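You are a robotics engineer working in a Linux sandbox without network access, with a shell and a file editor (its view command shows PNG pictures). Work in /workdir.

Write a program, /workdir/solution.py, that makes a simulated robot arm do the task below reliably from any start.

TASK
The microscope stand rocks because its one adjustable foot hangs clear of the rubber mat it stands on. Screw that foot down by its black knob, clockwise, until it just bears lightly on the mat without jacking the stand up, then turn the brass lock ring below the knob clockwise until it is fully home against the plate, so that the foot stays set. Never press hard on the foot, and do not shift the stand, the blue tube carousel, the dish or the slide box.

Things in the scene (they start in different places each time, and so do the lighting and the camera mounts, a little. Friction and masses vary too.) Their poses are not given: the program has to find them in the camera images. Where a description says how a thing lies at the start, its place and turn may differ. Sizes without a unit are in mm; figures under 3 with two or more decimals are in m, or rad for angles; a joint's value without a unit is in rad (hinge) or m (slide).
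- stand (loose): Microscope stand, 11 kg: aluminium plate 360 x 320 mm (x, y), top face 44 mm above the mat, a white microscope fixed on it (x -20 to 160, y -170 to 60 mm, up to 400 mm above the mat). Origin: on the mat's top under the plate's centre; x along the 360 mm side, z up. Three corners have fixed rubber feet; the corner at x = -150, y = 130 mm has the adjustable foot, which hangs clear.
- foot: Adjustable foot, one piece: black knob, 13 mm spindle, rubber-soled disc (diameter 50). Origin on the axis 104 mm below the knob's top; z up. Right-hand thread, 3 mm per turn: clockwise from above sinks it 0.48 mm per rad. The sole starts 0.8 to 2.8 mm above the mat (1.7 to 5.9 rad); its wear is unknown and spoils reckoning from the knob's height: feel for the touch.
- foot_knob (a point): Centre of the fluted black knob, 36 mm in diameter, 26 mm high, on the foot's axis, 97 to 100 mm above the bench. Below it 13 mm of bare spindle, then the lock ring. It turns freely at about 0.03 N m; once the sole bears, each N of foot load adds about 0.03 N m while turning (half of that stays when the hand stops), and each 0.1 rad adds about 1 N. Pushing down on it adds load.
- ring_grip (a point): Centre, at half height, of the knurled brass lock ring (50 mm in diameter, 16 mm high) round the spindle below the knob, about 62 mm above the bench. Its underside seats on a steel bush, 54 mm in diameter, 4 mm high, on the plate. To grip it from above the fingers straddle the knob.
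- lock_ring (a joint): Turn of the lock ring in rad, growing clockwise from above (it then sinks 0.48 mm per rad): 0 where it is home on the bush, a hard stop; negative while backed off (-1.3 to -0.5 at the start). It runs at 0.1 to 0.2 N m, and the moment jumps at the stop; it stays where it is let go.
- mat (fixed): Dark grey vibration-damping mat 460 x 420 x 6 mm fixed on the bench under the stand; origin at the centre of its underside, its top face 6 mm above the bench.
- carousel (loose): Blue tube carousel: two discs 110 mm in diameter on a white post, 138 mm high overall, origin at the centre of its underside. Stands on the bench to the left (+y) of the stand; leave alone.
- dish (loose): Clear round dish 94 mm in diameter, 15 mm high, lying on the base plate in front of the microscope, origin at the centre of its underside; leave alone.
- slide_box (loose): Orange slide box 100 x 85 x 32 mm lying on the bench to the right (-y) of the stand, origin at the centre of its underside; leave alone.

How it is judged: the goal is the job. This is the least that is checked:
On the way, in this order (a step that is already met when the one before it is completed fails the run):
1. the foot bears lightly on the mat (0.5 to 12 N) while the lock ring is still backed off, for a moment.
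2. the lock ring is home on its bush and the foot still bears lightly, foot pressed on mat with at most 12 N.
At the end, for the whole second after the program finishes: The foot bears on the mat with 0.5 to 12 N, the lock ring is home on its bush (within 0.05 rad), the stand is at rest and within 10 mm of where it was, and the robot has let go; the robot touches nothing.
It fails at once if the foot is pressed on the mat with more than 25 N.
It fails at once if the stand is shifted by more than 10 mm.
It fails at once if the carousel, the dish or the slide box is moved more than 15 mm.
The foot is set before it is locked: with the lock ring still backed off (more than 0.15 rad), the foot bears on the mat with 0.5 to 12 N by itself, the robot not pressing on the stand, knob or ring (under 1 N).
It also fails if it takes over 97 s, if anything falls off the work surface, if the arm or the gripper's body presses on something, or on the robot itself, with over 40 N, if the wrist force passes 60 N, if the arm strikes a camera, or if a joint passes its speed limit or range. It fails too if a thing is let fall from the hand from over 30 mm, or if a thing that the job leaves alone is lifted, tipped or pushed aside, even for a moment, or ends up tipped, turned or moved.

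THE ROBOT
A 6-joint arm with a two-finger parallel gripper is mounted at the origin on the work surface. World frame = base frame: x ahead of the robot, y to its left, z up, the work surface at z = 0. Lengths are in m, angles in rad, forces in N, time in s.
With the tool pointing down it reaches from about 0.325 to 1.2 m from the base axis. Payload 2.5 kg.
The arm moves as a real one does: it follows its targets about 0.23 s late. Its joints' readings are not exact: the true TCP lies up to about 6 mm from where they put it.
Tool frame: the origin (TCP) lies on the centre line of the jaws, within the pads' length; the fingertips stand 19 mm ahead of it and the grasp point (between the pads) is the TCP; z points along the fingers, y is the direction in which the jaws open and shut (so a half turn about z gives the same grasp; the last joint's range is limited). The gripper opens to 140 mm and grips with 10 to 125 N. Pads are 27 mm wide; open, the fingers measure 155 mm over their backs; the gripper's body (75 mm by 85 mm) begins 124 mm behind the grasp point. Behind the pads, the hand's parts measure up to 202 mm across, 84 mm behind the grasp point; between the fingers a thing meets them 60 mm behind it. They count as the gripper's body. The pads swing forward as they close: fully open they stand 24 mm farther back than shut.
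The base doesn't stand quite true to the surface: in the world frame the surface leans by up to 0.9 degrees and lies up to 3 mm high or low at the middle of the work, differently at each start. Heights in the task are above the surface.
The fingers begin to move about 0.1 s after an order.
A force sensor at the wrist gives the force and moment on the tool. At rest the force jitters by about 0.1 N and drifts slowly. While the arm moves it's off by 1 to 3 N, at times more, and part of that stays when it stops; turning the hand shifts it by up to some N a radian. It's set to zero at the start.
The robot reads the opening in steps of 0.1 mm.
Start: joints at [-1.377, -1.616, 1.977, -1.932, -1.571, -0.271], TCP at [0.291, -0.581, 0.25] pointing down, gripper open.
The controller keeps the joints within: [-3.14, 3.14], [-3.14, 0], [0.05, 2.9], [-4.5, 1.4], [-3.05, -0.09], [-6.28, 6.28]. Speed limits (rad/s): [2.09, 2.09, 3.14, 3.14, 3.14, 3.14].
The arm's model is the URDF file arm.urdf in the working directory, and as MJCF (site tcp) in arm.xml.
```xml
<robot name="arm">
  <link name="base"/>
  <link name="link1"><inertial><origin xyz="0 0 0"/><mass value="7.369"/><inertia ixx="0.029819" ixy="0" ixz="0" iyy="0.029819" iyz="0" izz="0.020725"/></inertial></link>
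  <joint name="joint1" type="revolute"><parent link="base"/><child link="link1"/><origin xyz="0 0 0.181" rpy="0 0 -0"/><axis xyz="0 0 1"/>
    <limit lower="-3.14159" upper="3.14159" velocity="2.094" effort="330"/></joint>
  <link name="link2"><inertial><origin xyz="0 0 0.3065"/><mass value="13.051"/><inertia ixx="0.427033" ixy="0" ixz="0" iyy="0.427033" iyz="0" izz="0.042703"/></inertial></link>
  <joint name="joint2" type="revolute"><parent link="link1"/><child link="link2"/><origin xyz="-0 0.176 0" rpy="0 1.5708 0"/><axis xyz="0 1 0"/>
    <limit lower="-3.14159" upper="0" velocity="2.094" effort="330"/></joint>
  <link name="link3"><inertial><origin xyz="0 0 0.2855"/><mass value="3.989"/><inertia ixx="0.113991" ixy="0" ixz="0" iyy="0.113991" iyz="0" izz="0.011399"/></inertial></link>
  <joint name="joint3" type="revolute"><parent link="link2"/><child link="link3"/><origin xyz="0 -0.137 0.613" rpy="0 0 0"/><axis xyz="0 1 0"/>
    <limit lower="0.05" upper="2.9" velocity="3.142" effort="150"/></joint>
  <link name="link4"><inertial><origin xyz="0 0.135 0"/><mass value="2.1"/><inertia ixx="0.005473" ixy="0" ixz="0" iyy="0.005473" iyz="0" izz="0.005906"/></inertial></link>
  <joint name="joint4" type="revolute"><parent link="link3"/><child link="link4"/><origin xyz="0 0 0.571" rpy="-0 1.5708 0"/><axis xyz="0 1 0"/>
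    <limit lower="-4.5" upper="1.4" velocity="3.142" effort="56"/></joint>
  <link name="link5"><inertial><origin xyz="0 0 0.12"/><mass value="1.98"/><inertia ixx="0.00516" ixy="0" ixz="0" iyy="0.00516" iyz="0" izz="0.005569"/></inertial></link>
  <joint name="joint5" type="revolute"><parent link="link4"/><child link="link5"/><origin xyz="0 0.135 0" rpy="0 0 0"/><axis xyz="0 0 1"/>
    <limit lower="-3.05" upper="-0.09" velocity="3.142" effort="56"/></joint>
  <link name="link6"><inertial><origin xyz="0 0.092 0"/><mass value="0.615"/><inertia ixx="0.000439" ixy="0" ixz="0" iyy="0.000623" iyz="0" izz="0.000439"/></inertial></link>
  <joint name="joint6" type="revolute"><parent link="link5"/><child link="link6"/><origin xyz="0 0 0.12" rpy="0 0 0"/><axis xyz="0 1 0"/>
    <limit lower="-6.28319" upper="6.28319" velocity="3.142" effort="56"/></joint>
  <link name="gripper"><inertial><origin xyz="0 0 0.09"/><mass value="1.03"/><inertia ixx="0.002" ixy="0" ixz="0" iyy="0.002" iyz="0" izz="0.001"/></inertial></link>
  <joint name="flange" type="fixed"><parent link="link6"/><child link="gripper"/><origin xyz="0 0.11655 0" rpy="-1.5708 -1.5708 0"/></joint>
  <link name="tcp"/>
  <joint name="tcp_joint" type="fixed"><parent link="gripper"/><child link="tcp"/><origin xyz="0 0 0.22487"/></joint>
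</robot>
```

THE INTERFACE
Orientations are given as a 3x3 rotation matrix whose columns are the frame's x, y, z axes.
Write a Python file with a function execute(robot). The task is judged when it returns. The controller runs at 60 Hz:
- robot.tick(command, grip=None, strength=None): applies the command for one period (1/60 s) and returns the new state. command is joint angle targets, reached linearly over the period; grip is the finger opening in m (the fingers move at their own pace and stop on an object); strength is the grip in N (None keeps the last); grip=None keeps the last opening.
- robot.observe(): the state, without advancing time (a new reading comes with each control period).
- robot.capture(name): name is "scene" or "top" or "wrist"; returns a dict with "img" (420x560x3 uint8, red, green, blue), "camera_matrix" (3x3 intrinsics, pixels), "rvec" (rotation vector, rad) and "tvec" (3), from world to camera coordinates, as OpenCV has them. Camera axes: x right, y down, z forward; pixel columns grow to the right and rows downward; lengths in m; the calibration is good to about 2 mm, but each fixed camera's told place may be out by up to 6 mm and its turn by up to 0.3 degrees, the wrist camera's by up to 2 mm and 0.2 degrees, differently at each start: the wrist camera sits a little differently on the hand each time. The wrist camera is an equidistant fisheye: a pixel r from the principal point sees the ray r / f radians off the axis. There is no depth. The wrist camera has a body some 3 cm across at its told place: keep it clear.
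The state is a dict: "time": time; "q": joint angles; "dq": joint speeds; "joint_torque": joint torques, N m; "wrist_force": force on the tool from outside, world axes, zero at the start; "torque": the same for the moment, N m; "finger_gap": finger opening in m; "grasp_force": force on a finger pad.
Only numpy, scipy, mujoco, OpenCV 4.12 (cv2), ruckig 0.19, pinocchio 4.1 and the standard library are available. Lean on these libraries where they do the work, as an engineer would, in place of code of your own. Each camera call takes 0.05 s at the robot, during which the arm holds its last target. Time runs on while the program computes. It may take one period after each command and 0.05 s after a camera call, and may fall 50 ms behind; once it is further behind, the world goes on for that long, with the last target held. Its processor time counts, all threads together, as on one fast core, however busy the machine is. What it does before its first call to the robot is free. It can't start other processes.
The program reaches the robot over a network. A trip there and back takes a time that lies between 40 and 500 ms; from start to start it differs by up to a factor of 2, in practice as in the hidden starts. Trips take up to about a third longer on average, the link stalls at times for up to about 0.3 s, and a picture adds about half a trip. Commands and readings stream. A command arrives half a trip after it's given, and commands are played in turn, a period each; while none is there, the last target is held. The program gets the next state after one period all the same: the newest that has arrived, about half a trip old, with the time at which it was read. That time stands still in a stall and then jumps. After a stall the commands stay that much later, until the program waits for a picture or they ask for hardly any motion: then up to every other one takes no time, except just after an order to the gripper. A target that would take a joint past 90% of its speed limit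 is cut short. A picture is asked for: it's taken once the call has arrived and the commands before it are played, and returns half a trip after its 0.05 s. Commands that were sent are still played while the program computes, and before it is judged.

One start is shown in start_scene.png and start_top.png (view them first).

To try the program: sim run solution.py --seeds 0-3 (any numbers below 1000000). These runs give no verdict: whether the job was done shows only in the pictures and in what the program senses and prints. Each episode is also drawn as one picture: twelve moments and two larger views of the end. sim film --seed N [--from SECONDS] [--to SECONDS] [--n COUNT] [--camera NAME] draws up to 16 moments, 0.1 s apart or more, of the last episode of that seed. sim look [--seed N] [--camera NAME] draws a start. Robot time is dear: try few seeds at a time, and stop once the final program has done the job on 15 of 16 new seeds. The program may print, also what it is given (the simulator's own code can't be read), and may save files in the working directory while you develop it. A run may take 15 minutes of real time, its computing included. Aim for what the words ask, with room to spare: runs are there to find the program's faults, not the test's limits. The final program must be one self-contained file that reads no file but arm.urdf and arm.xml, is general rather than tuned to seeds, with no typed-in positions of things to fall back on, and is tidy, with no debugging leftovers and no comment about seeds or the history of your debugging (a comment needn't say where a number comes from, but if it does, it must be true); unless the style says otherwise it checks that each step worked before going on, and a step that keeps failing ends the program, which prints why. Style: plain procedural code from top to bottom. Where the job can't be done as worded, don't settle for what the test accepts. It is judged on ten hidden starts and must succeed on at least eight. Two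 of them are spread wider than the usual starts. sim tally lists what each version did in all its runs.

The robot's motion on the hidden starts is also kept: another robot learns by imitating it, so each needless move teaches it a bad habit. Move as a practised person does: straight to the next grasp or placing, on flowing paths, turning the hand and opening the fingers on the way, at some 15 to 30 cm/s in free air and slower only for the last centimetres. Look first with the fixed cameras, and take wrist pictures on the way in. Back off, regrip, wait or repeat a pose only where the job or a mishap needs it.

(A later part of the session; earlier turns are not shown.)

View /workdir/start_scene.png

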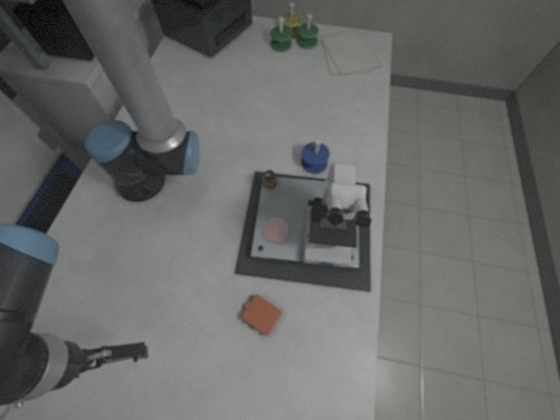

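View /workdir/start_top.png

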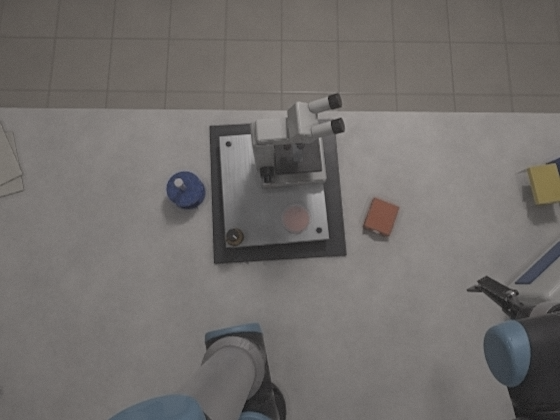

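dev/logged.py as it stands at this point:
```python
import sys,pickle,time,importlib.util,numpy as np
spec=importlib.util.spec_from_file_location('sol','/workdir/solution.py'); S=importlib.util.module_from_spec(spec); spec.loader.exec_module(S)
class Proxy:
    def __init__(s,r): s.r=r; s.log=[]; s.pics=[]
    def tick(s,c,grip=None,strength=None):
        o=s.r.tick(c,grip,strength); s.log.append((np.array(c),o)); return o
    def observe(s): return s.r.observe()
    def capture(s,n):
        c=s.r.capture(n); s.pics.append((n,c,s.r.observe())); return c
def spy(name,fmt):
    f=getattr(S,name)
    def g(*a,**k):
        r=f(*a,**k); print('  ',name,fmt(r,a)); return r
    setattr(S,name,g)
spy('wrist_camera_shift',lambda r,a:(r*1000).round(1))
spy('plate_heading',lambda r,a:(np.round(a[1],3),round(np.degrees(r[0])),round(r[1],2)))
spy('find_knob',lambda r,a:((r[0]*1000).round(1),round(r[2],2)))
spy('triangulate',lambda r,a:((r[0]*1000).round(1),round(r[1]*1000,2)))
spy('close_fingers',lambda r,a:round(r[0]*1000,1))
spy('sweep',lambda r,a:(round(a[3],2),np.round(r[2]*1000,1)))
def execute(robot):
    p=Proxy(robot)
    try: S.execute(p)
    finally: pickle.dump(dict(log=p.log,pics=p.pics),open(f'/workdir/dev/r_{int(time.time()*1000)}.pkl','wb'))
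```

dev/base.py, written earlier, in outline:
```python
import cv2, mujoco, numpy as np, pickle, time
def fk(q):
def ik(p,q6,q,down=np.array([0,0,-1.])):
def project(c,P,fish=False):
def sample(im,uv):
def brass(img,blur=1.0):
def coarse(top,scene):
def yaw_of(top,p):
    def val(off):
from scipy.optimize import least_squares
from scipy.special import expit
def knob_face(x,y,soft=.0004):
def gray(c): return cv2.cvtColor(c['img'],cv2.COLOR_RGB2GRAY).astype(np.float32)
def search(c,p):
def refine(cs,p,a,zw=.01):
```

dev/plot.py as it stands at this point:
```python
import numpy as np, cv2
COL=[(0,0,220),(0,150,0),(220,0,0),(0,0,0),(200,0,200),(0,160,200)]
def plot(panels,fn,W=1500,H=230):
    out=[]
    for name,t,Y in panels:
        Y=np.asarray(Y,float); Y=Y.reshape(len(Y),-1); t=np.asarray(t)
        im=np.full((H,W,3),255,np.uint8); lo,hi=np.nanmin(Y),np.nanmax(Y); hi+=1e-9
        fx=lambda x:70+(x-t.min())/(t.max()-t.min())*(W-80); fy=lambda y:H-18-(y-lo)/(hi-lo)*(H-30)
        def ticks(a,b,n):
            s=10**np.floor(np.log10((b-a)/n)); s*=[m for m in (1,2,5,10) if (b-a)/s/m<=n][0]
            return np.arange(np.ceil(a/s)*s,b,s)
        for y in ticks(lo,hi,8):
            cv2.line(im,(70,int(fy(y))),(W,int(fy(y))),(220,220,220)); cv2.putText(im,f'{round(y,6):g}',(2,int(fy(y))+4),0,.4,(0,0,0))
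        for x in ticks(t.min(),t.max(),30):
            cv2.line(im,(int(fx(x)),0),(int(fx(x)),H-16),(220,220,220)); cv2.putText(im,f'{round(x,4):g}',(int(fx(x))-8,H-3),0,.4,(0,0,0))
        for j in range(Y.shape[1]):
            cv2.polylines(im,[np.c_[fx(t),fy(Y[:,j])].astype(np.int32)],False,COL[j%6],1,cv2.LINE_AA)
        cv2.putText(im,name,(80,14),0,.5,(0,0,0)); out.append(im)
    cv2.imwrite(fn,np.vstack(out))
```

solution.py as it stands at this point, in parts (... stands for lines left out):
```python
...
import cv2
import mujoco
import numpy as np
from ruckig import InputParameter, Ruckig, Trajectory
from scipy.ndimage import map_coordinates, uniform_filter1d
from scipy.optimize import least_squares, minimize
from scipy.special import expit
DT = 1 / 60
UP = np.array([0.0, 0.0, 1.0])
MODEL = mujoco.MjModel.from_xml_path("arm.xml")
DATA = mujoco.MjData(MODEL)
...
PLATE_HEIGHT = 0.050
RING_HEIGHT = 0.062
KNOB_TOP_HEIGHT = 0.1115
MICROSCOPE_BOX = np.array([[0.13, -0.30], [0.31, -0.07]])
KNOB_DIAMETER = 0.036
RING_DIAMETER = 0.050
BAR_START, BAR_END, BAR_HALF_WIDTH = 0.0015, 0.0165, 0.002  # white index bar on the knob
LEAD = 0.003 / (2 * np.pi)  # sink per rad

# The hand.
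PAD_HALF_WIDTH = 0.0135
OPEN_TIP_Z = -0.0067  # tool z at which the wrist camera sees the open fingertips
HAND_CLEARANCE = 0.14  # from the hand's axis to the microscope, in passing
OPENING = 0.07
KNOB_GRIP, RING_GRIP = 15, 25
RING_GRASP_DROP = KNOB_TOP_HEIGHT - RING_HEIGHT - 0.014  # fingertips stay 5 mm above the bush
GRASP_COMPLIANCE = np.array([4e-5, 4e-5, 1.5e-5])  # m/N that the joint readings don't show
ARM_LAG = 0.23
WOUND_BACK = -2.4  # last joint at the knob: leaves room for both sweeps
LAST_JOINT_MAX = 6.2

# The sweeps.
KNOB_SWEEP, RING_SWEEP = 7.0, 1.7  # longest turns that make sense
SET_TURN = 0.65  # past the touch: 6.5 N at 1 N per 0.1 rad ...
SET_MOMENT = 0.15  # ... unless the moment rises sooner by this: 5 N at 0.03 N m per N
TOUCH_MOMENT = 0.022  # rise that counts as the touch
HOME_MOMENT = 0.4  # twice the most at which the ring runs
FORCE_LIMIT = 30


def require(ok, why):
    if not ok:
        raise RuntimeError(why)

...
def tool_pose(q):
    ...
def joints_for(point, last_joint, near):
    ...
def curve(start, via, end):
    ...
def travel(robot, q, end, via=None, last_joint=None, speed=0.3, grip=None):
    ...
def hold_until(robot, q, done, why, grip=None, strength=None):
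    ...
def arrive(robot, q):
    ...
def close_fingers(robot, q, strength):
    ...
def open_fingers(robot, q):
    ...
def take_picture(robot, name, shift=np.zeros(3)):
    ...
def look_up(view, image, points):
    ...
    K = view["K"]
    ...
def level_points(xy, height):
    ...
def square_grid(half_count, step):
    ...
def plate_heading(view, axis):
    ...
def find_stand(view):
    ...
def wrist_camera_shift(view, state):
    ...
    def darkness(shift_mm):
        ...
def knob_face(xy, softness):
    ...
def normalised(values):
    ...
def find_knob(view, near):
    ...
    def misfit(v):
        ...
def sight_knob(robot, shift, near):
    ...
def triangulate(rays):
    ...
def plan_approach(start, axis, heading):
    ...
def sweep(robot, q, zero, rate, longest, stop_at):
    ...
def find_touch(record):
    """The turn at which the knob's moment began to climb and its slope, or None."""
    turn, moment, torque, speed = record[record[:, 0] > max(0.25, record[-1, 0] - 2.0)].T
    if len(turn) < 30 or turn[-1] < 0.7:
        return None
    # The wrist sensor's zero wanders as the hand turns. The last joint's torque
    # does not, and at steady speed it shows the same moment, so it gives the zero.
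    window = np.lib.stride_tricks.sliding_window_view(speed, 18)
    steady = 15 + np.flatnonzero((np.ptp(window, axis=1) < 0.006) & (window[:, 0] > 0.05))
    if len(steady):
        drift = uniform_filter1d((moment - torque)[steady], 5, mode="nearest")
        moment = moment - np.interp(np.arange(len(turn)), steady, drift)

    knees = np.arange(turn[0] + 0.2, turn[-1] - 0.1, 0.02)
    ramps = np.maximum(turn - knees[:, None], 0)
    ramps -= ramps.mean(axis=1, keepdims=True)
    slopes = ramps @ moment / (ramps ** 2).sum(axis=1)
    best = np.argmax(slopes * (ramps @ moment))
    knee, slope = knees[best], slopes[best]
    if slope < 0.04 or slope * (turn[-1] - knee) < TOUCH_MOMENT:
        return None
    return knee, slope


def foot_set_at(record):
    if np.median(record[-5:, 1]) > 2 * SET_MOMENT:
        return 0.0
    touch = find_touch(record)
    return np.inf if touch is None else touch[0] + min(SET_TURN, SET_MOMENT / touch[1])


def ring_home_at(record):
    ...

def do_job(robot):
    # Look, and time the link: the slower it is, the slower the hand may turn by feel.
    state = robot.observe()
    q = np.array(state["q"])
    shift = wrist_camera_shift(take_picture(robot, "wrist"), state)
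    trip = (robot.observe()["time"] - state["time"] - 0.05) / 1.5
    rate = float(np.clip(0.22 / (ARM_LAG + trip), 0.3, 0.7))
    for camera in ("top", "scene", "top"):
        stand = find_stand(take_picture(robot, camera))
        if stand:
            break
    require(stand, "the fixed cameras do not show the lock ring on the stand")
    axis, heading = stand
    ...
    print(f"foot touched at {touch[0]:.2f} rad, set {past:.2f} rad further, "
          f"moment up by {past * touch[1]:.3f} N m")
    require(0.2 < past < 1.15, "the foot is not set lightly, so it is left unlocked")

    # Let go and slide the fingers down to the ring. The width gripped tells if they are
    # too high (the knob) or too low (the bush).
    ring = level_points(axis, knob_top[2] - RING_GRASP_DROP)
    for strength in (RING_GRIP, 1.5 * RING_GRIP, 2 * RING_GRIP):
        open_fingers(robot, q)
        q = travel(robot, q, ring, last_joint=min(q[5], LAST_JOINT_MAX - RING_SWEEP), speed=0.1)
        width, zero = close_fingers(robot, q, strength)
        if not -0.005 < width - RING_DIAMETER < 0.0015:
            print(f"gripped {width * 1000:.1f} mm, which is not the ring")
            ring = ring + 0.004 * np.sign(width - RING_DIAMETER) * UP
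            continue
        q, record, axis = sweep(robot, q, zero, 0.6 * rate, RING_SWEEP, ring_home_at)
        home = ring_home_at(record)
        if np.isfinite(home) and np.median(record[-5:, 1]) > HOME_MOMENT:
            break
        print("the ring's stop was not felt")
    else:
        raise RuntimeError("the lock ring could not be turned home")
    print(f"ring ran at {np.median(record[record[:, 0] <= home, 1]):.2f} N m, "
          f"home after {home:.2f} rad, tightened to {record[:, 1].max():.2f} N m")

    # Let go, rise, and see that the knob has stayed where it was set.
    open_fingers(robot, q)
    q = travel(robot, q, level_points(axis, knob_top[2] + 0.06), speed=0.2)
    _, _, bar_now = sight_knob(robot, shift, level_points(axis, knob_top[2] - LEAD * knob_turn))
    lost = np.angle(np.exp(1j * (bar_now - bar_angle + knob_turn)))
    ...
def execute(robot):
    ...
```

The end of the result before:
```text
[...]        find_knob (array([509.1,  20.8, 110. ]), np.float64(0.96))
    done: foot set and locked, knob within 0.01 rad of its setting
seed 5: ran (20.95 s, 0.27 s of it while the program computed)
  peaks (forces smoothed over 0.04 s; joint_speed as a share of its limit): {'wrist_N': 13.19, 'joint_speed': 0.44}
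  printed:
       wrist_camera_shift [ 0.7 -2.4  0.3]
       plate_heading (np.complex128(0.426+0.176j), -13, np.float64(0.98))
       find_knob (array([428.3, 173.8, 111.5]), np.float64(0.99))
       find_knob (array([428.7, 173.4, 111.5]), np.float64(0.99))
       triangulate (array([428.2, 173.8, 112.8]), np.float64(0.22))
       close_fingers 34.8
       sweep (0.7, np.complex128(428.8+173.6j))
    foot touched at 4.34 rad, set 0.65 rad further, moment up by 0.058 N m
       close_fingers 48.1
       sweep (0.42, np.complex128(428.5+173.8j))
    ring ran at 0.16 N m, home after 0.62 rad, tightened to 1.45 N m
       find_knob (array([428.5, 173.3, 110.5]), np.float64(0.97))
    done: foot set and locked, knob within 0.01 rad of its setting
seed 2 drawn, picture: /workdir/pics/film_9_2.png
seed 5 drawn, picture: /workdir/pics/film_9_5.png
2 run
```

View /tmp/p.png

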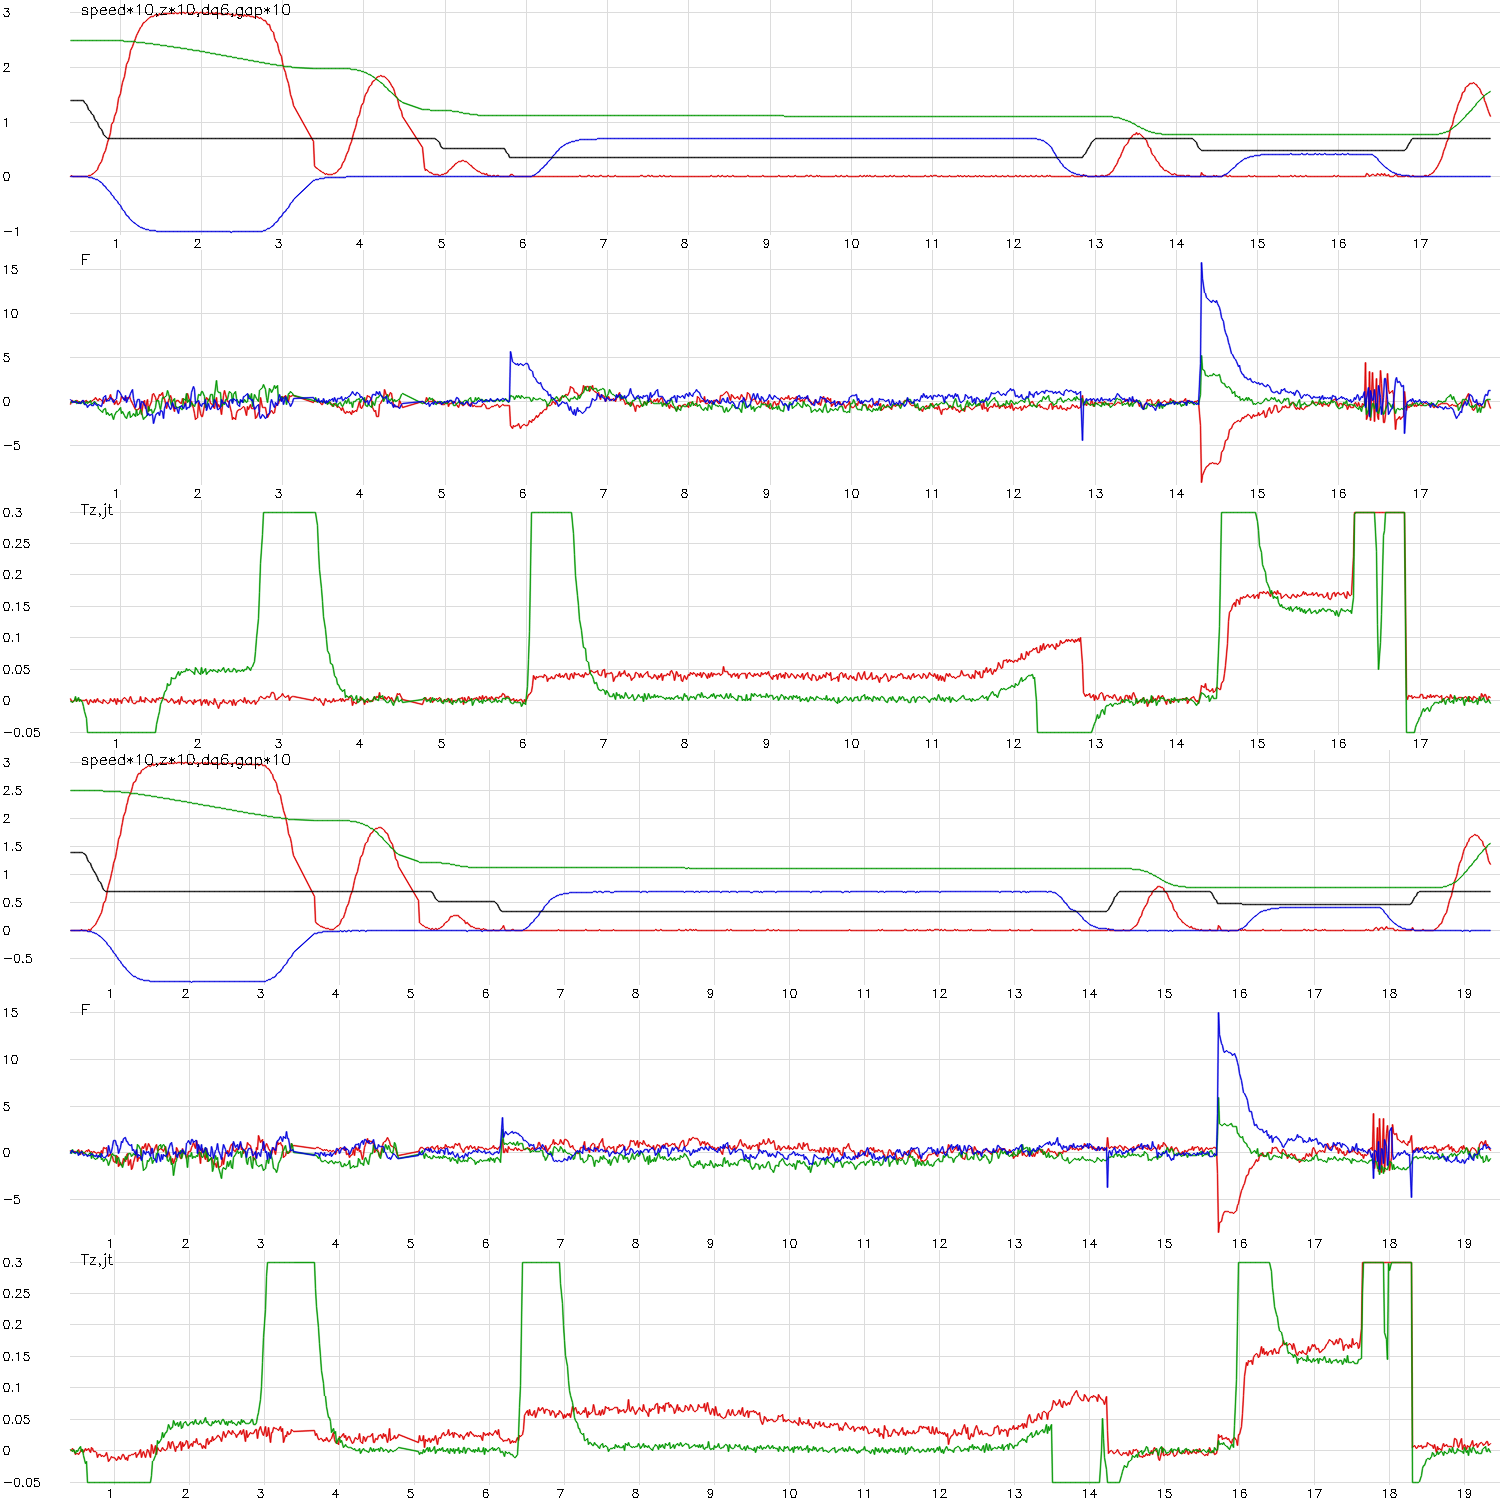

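```bash
cd /workdir; cat > dev/probe5.py <<'E'
import sys; sys.path.insert(0,'/workdir/dev')
import logged, numpy as np, pickle
S=logged.S; sweep0=S.sweep
def wiggle(robot,q,zero,out):
    p=S.tool_pose(q)[0]; a=q[5]; off=np.zeros(3); s=robot.observe()
    for i in range(660):
        F=s['wrist_force']-zero[:3]; Fd=0 if i<60 else 14*np.sin((i-60)/300*2*np.pi)
        off+=(F-[0,0,Fd])*[1.3e-6,1.3e-6,1.0e-6]
        q=S.joints_for(p+off-S.UP*S.LEAD*(q[5]-a),a+.03*i/60,q); s=robot.tick(q,None,30)
        out.append(np.r_[s['time'],s['q'][5],F,s['torque']-zero[3:],s['joint_torque'][5],S.tool_pose(s['q'])[0]])
    return q
def sweep(robot,q,zero,rate,longest,stop):
    A=[];B=[]
    q=wiggle(robot,q,zero,A)
    S.SET_TURN=.6
    q,rec,ax=sweep0(robot,q,zero,rate,longest,stop); print(S.find_touch(rec),rec[-1,0])
    q=wiggle(robot,q,zero,B)
    pickle.dump((np.array(A),np.array(B)),open('/workdir/dev/wig.pkl','wb'))
    raise RuntimeError('probe over')
S.sweep=sweep
execute=S.execute
E
sim run dev/probe5.py --seeds 3; cat > dev/v9.py <<'E'
import sys; sys.path.insert(0,'dev')
from base import *; from plot import plot
np.set_printoptions(precision=4,suppress=True)
P=[]
for D in pickle.load(open('dev/wig.pkl','rb')):
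    D=D[70:]; t=D[:,0]; sm=lambda x:cv2.blur(x.copy(),(1,9))
    P+=[('F',t,D[:,2:5]),('Tz,jt',t,sm(D[:,7:9])),('z',t,(D[:,11]+.000477*D[:,1])*1000)]
    B=np.c_[np.ones(len(t)),D[:,1],D[:,4]]
    for n,y in (('Tz',D[:,7]),('jt',D[:,8]),('z',(D[:,11]+.000477*D[:,1])*1000)): print(n,np.linalg.lstsq(B,y,rcond=None)[0][1:])
plot(P,'/tmp/p.png')
E
python dev/v9.py
```

View /tmp/p.png

View /workdir/pics/film_9_2.png

```text
seed 3: ran (35.15 s)
  peaks (forces smoothed over 0.04 s; joint_speed as a share of its limit): {'wrist_N': 11.53, 'joint_speed': 0.4}
  printed:
       wrist_camera_shift [ 0.2 -0.8 -1.2]
       plate_heading (np.complex128(0.456-0.016j), 11, np.float64(0.99))
       find_knob (array([455.6, -12.7, 111.5]), np.float64(0.98))
       find_knob (array([456.4, -10.7, 111.5]), np.float64(0.91))
       triangulate (array([456.4, -12.6, 105.8]), np.float64(0.41))
       close_fingers 34.8
       sweep (0.7, np.complex128(457.2-12.6j))
    (np.float64(1.947089622050115), np.float64(0.05932072240587993)) 2.6992605632902142
    stopped: probe over
seed 3 drawn, picture: /workdir/pics/film_10_3.png
1 run
Tz [0.0057 0.0004]
jt [ 0.0043 -0.0003]
z [ 0.0913 -0.0163]
Tz [0.0933 0.001 ]
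jt [0.0939 0.0003]
z [ 0.558  -0.0165]
```

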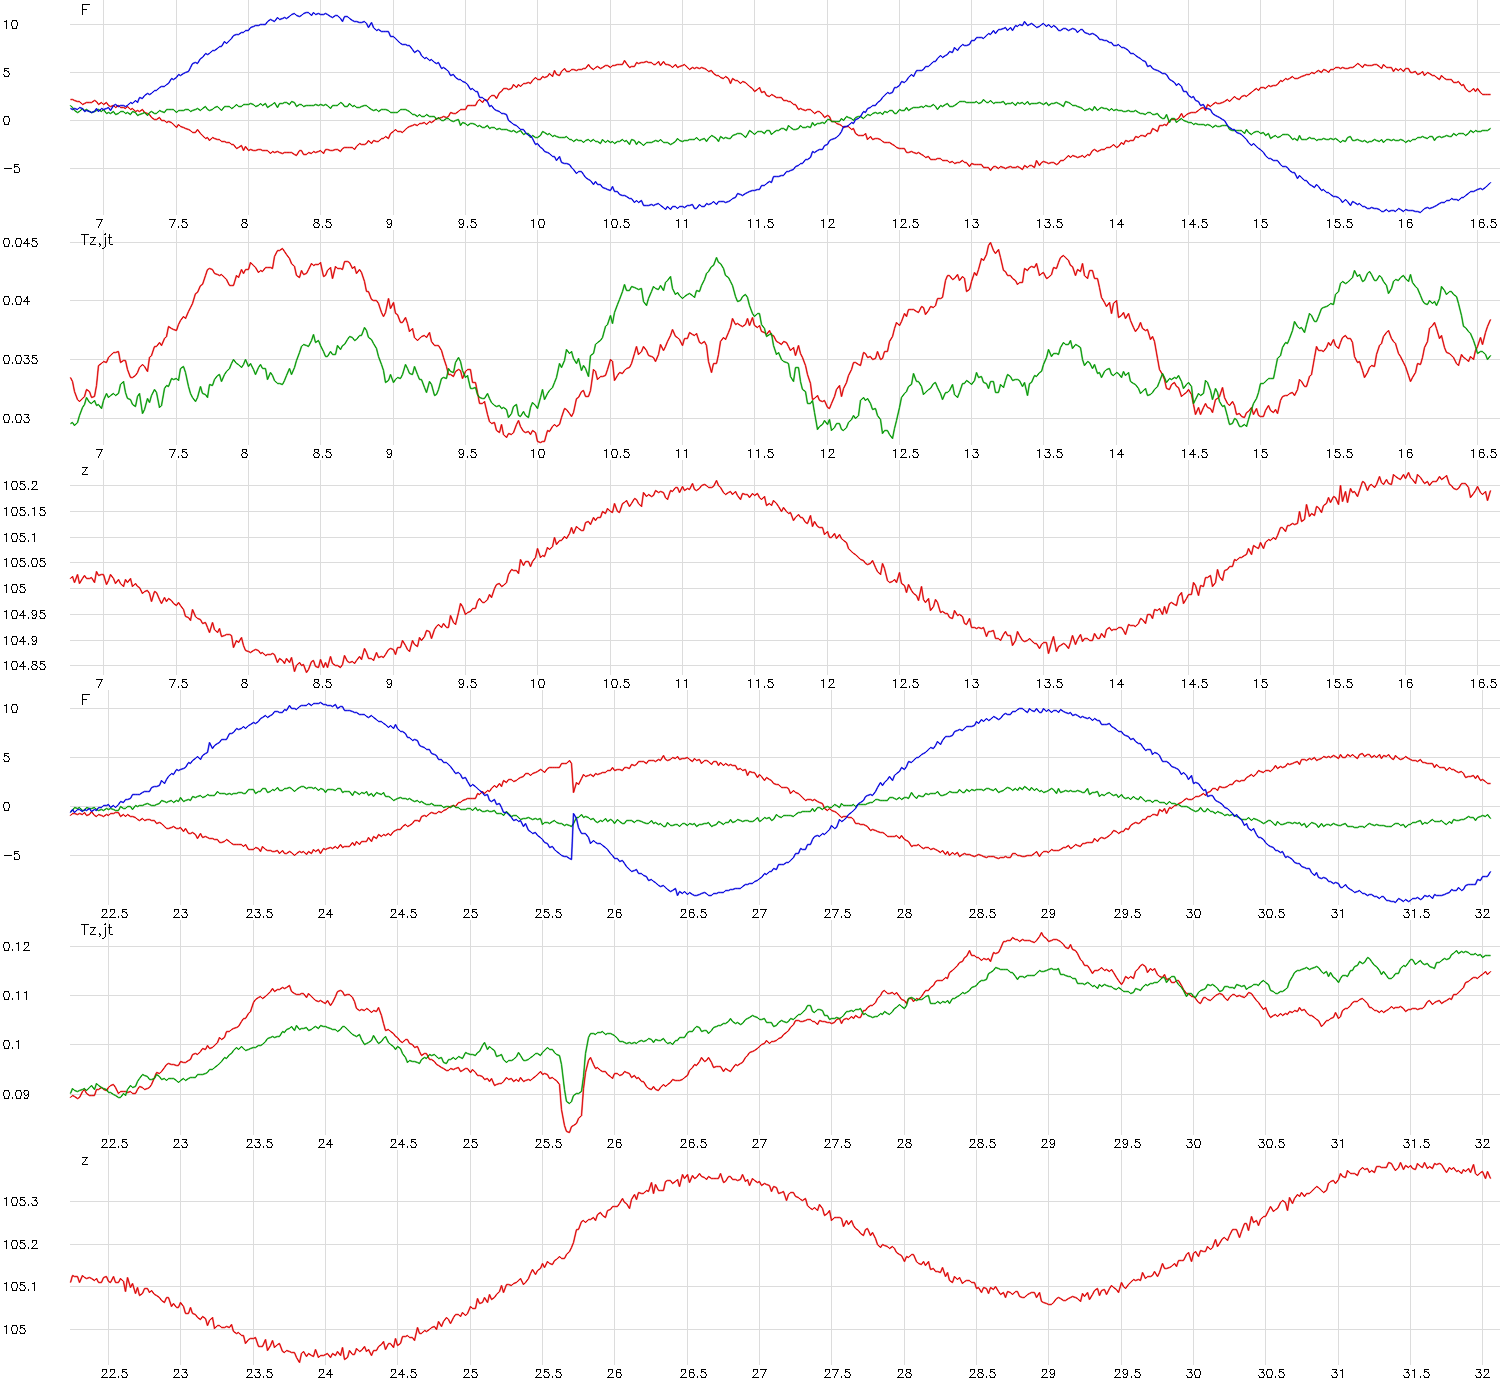

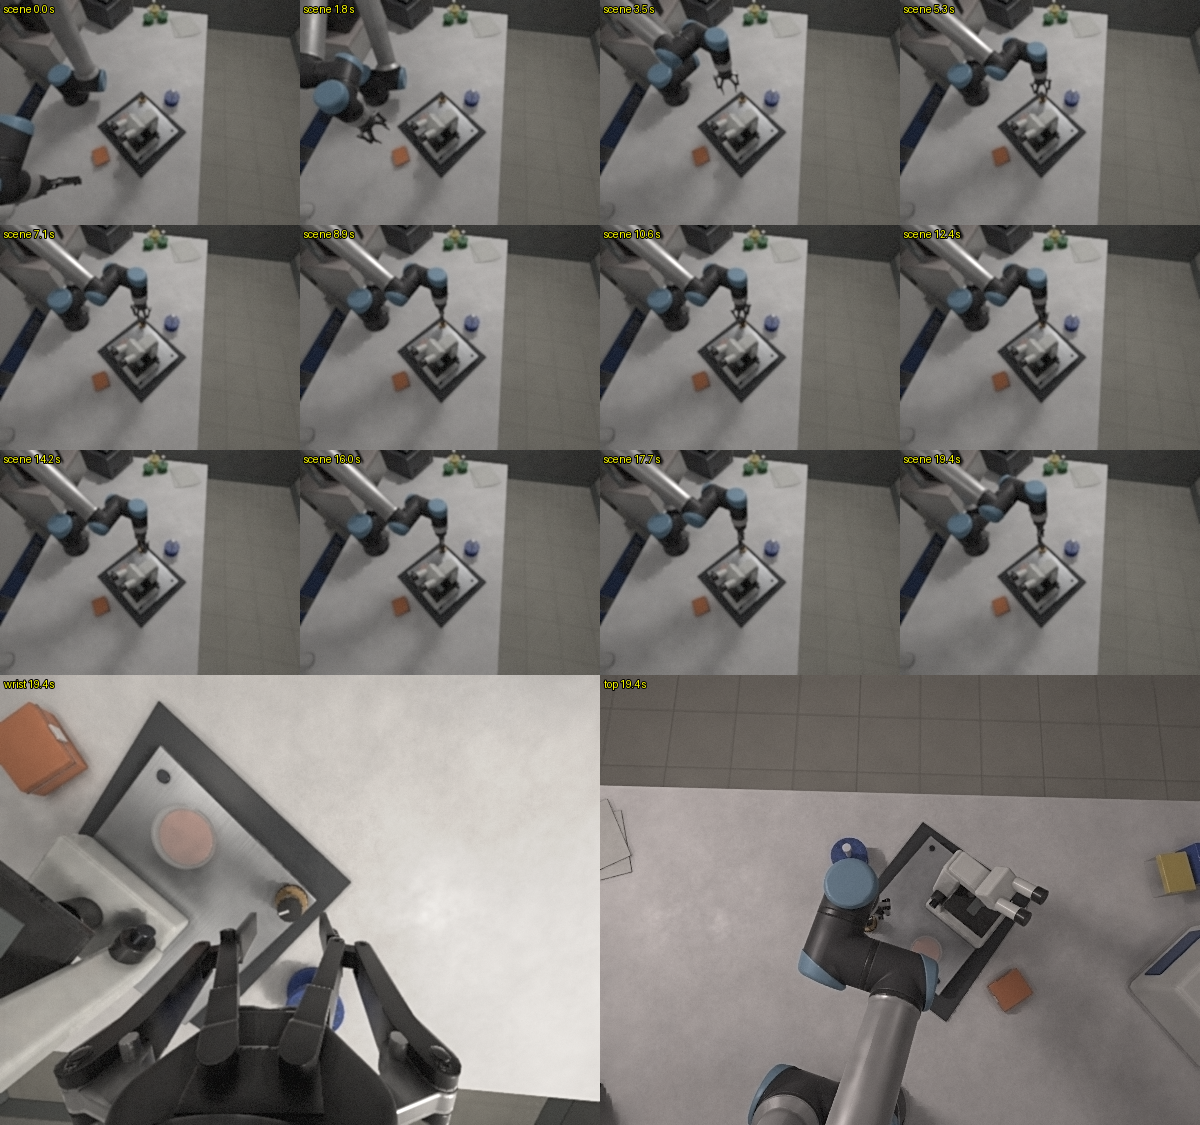

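```bash
cd /workdir; python - <<'E'
s=open('solution.py').read()
def rep(a,b):
    global s
    assert s.count(a)==1,a
    s=s.replace(a,b)
rep("KNOB_GRIP, RING_GRIP = 15, 25\n","KNOB_GRIP, RING_GRIPS = 15, (15, 22, 32)\n")
rep('''SET_TURN = 0.65  # past the touch: 6.5 N at 1 N per 0.1 rad ...
SET_MOMENT = 0.15  # ... unless the moment rises sooner by this: 5 N at 0.03 N m per N
TOUCH_MOMENT = 0.022  # rise that counts as the touch
HOME_MOMENT = 0.4  # twice the most at which the ring runs
''','''SET_TURN = 0.6  # past the touch: 6 N at 1 N per 0.1 rad
SET_MOMENT = 0.07  # the knob stops sooner if its moment has risen by this much
TOUCH_MOMENT = 0.018  # rise that counts as the touch
KNOB_MOMENT_LIMIT = 0.25
HOME_MOMENT = 0.35  # well above the 0.2 N m at which the ring may run
''')
rep("slope < 0.04 or","slope < 0.03 or")
rep("> 2 * SET_MOMENT:","> KNOB_MOMENT_LIMIT:")
rep("np.clip(0.22 / (ARM_LAG + trip), 0.3, 0.7)","np.clip(0.2 / (ARM_LAG + trip), 0.25, 0.6)")
rep('''    for strength in (RING_GRIP, 1.5 * RING_GRIP, 2 * RING_GRIP):
''','''    ring_turn = 0.0
    for strength in RING_GRIPS:
''')
rep('''sweep(robot, q, zero, 0.6 * rate, RING_SWEEP, ring_home_at)
        home = ring_home_at(record)
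        if np.isfinite(home) and np.median(record[-5:, 1]) > HOME_MOMENT:
            break
        print("the ring's stop was not felt")
''','''sweep(robot, q, zero, 0.55 * rate, RING_SWEEP, ring_home_at)
        home = ring_home_at(record)
        ring_turn += min(home, record[-1, 0])
        if ring_turn < 0.3:
            print("stopped too soon for the ring to be home: the fingertips may be on the bush")
            ring = ring + 0.004 * UP
        elif np.isfinite(home) and np.median(record[-5:, 1]) > HOME_MOMENT:
            break
        else:
            print("the ring's stop was not felt")
''')
rep("home after {home:.2f} rad","home after {ring_turn:.2f} rad")
open('solution.py','w').write(s)
E
cat > dev/probe6.py <<'E'
import sys; sys.path.insert(0,'/workdir/dev')
import logged, numpy as np
S=logged.S
def close(robot,q,strength):
    top=S.tool_pose(q)[0]; p=top+S.UP*.025
    q=S.travel(robot,q,p)
    for i in range(40): s=robot.tick(q,0.004,10)
    f0=s['wrist_force'][2]
    for i in range(200):
        p=p-S.UP*.003/60; q=S.joints_for(p,q[5],q); s=robot.tick(q)
        if s['wrist_force'][2]-f0>1.5: break
    print('TCP above triangulated top at touch',round((S.tool_pose(s['q'])[0][2]-top[2])*1000,1))
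    raise RuntimeError('probe over')
S.close_fingers=close
execute=S.execute
E
sim run dev/probe6.py --seeds 3,6,10 | grep -v drawn
```

```text
seed 3: ran (11.37 s)
  peaks (forces smoothed over 0.04 s; joint_speed as a share of its limit): {'wrist_N': 15.6, 'joint_speed': 0.4}
  printed:
       wrist_camera_shift [ 0.2 -0.8 -1.2]
       plate_heading (np.complex128(0.456-0.016j), 11, np.float64(0.99))
       find_knob (array([455.6, -12.7, 111.5]), np.float64(0.98))
       find_knob (array([456.4, -10.7, 111.5]), np.float64(0.91))
       triangulate (array([456.4, -12.6, 105.8]), np.float64(0.41))
    TCP above triangulated top at touch 19.0
    stopped: probe over
seed 6: ran (10.77 s)
  peaks (forces smoothed over 0.04 s; joint_speed as a share of its limit): {'wrist_N': 9.48, 'joint_speed': 0.4}
  printed:
       wrist_camera_shift [ 0.6 -0.4 -1.5]
       plate_heading (np.complex128(0.519-0.046j), 4, np.float64(0.96))
       find_knob (array([524.8, -45.4, 111.5]), np.float64(0.99))
       find_knob (array([525.7, -45.6, 111.5]), np.float64(0.93))
       triangulate (array([525.2, -45.4, 111.8]), np.float64(0.47))
    TCP above triangulated top at touch 19.5
    stopped: probe over
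seed 10: ran (11.58 s)
  peaks (forces smoothed over 0.04 s; joint_speed as a share of its limit): {'wrist_N': 9.03, 'joint_speed': 0.34}
  printed:
       wrist_camera_shift [-1.2 -0.   1.1]
       plate_heading (np.complex128(0.558+0.038j), -9, np.float64(0.97))
       find_knob (array([562.5,  35.7, 111.5]), np.float64(0.99))
       find_knob (array([563.2,  35.3, 111.5]), np.float64(0.99))
       triangulate (array([562.7,  35.7, 112.5]), np.float64(0.37))
    TCP above triangulated top at touch 18.3
    stopped: probe over
3 run
```

```bash
cd /workdir; rm dev/r_*; sim run dev/logged.py --seeds 1,4,13,14,15,20 | grep -v "drawn\|printed\|find_knob"; cat > dev/vk.py <<'E'
import sys; sys.path.insert(0,'dev')
from base import *; from plot import plot
import glob
P=[]
for f in sorted(glob.glob('dev/r_*')):
    o=pickle.load(open(f,'rb')); L=o['log']; t=np.array([r['time'] for _,r in L]); g=lambda k:np.array([r[k] for _,r in L])
    m=(np.abs(g('finger_gap')-.035)<.003)&(g('grasp_force')>5); th=g('q')[m,5]+2.4
    P+=[('Tz,jt,F/100',th,np.clip(np.c_[g('torque')[m,2],g('joint_torque')[m,5],np.linalg.norm(g('wrist_force')[m],axis=1)/100],-.03,.14))]
    d=np.diff(t); print(np.round(t[:-1][(d>.03)|(d==0)],1),np.round(d[(d>.03)|(d==0)],2))
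plot(P,'/tmp/p.png',H=240)
E
python dev/vk.py
```

View /tmp/p.png

```text
seed 1: ran (23.09 s, 0.26 s of it while the program computed)
  peaks (forces smoothed over 0.04 s; joint_speed as a share of its limit): {'wrist_N': 12.26, 'joint_speed': 0.42}
       wrist_camera_shift [-1.3  0.1 -0.2]
       plate_heading (np.complex128(0.378+0.218j), 23, np.float64(0.98))
       triangulate (array([382.7, 212. , 112.1]), np.float64(0.34))
       close_fingers 34.8
       sweep (0.6, np.complex128(383.2+211.9j))
    foot touched at 4.23 rad, set 0.61 rad further, moment up by 0.056 N m
       close_fingers 48.7
       sweep (0.33, np.complex128(382.3+211.8j))
    ring ran at 0.16 N m, home after 0.93 rad, tightened to 0.96 N m
    done: foot set and locked, knob within 0.00 rad of its setting
seed 4: ran (18.26 s, 0.26 s of it while the program computed)
  peaks (forces smoothed over 0.04 s; joint_speed as a share of its limit): {'wrist_N': 5.96, 'joint_speed': 0.31}
       wrist_camera_shift [ 0.1 -1.6  1.1]
       plate_heading (np.complex128(0.576+0.116j), -16, np.float64(0.99))
       triangulate (array([583.8, 117.4, 112.1]), np.float64(0.4))
       close_fingers 34.8
       sweep (0.6, np.complex128(584.3+117.2j))
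    foot touched at 1.98 rad, set 0.61 rad further, moment up by 0.050 N m
       close_fingers 48.7
       sweep (0.33, np.complex128(583.8+117.2j))
    ring ran at 0.15 N m, home after 0.78 rad, tightened to 0.89 N m
    done: foot set and locked, knob within 0.01 rad of its setting
seed 13: ran (19.25 s, 0.25 s of it while the program computed)
  peaks (forces smoothed over 0.04 s; joint_speed as a share of its limit): {'wrist_N': 9.43, 'joint_speed': 0.33}
       wrist_camera_shift [ 1.3 -0.7 -1. ]
       plate_heading (np.complex128(0.549+0.236j), -5, np.float64(0.98))
       triangulate (array([547.8, 232.8, 112.6]), np.float64(0.31))
       close_fingers 34.8
       sweep (0.6, np.complex128(548.5+232.5j))
    foot touched at 2.88 rad, set 0.63 rad further, moment up by 0.056 N m
       close_fingers 48.7
       sweep (0.33, np.complex128(548.1+232.6j))
    ring ran at 0.15 N m, home after 0.53 rad, tightened to 0.92 N m
    done: foot set and locked, knob within 0.00 rad of its setting
seed 14: ran (18.47 s, 0.24 s of it while the program computed)
  peaks (forces smoothed over 0.04 s; joint_speed as a share of its limit): {'wrist_N': 6.15, 'joint_speed': 0.47}
       wrist_camera_shift [ 0.5 -0.  -0.2]
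       plate_heading (np.complex128(0.42-0.1j), 19, np.float64(0.99))
       triangulate (array([ 420. , -109.8,  109.5]), np.float64(0.26))
       close_fingers 34.8
       sweep (0.6, np.complex128(420.3-109.9j))
    foot touched at 2.34 rad, set 0.63 rad further, moment up by 0.052 N m
       close_fingers 48.7
       sweep (0.33, np.complex128(420.2-110j))
    ring ran at 0.15 N m, home after 0.88 rad, tightened to 0.92 N m
    done: foot set and locked, knob within 0.01 rad of its setting
seed 15: ran (20.08 s, 0.19 s of it while the program computed)
  peaks (forces smoothed over 0.04 s; joint_speed as a share of its limit): {'wrist_N': 4.84, 'joint_speed': 0.41}
       wrist_camera_shift [-1.7 -0.6 -1.4]
       plate_heading (np.complex128(0.504+0.251j), -19, np.float64(0.98))
       triangulate (array([509.7, 250.7, 113.3]), np.float64(0.35))
       close_fingers 34.8
       sweep (0.6, np.complex128(510.9+249.9j))
    foot touched at 2.35 rad, set 0.62 rad further, moment up by 0.046 N m
       close_fingers 48.5
       sweep (0.33, np.complex128(510.7+250.2j))
    ring ran at 0.15 N m, home after 0.94 rad, tightened to 0.94 N m
    done: foot set and locked, knob within 0.00 rad of its setting
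seed 20: ran (20.99 s, 0.2 s of it while the program computed)
  peaks (forces smoothed over 0.04 s; joint_speed as a share of its limit): {'wrist_N': 4.95, 'joint_speed': 0.33}
       wrist_camera_shift [ 0.1 -0.6 -1. ]
       plate_heading (np.complex128(0.525+0.068j), -7, np.float64(0.99))
       triangulate (array([528.7,  73.9, 108.5]), np.float64(0.38))
       close_fingers 34.8
       sweep (0.6, np.complex128(529.3+73.7j))
    foot touched at 3.22 rad, set 0.63 rad further, moment up by 0.051 N m
       close_fingers 48.7
       sweep (0.33, np.complex128(529.1+73.4j))
    ring ran at 0.15 N m, home after 0.88 rad, tightened to 0.94 N m
    done: foot set and locked, knob within 0.02 rad of its setting
6 run
[2.4 3.7] [0.23 0.23]
[3.6 4.9] [0.21 0.2 ]
[3.2 4.6] [0.21 0.21]
[3.5 4.8] [0.26 0.26]
[3.6 5. ] [0.24 0.25]
[3.  4.5] [0.27 0.26]
```

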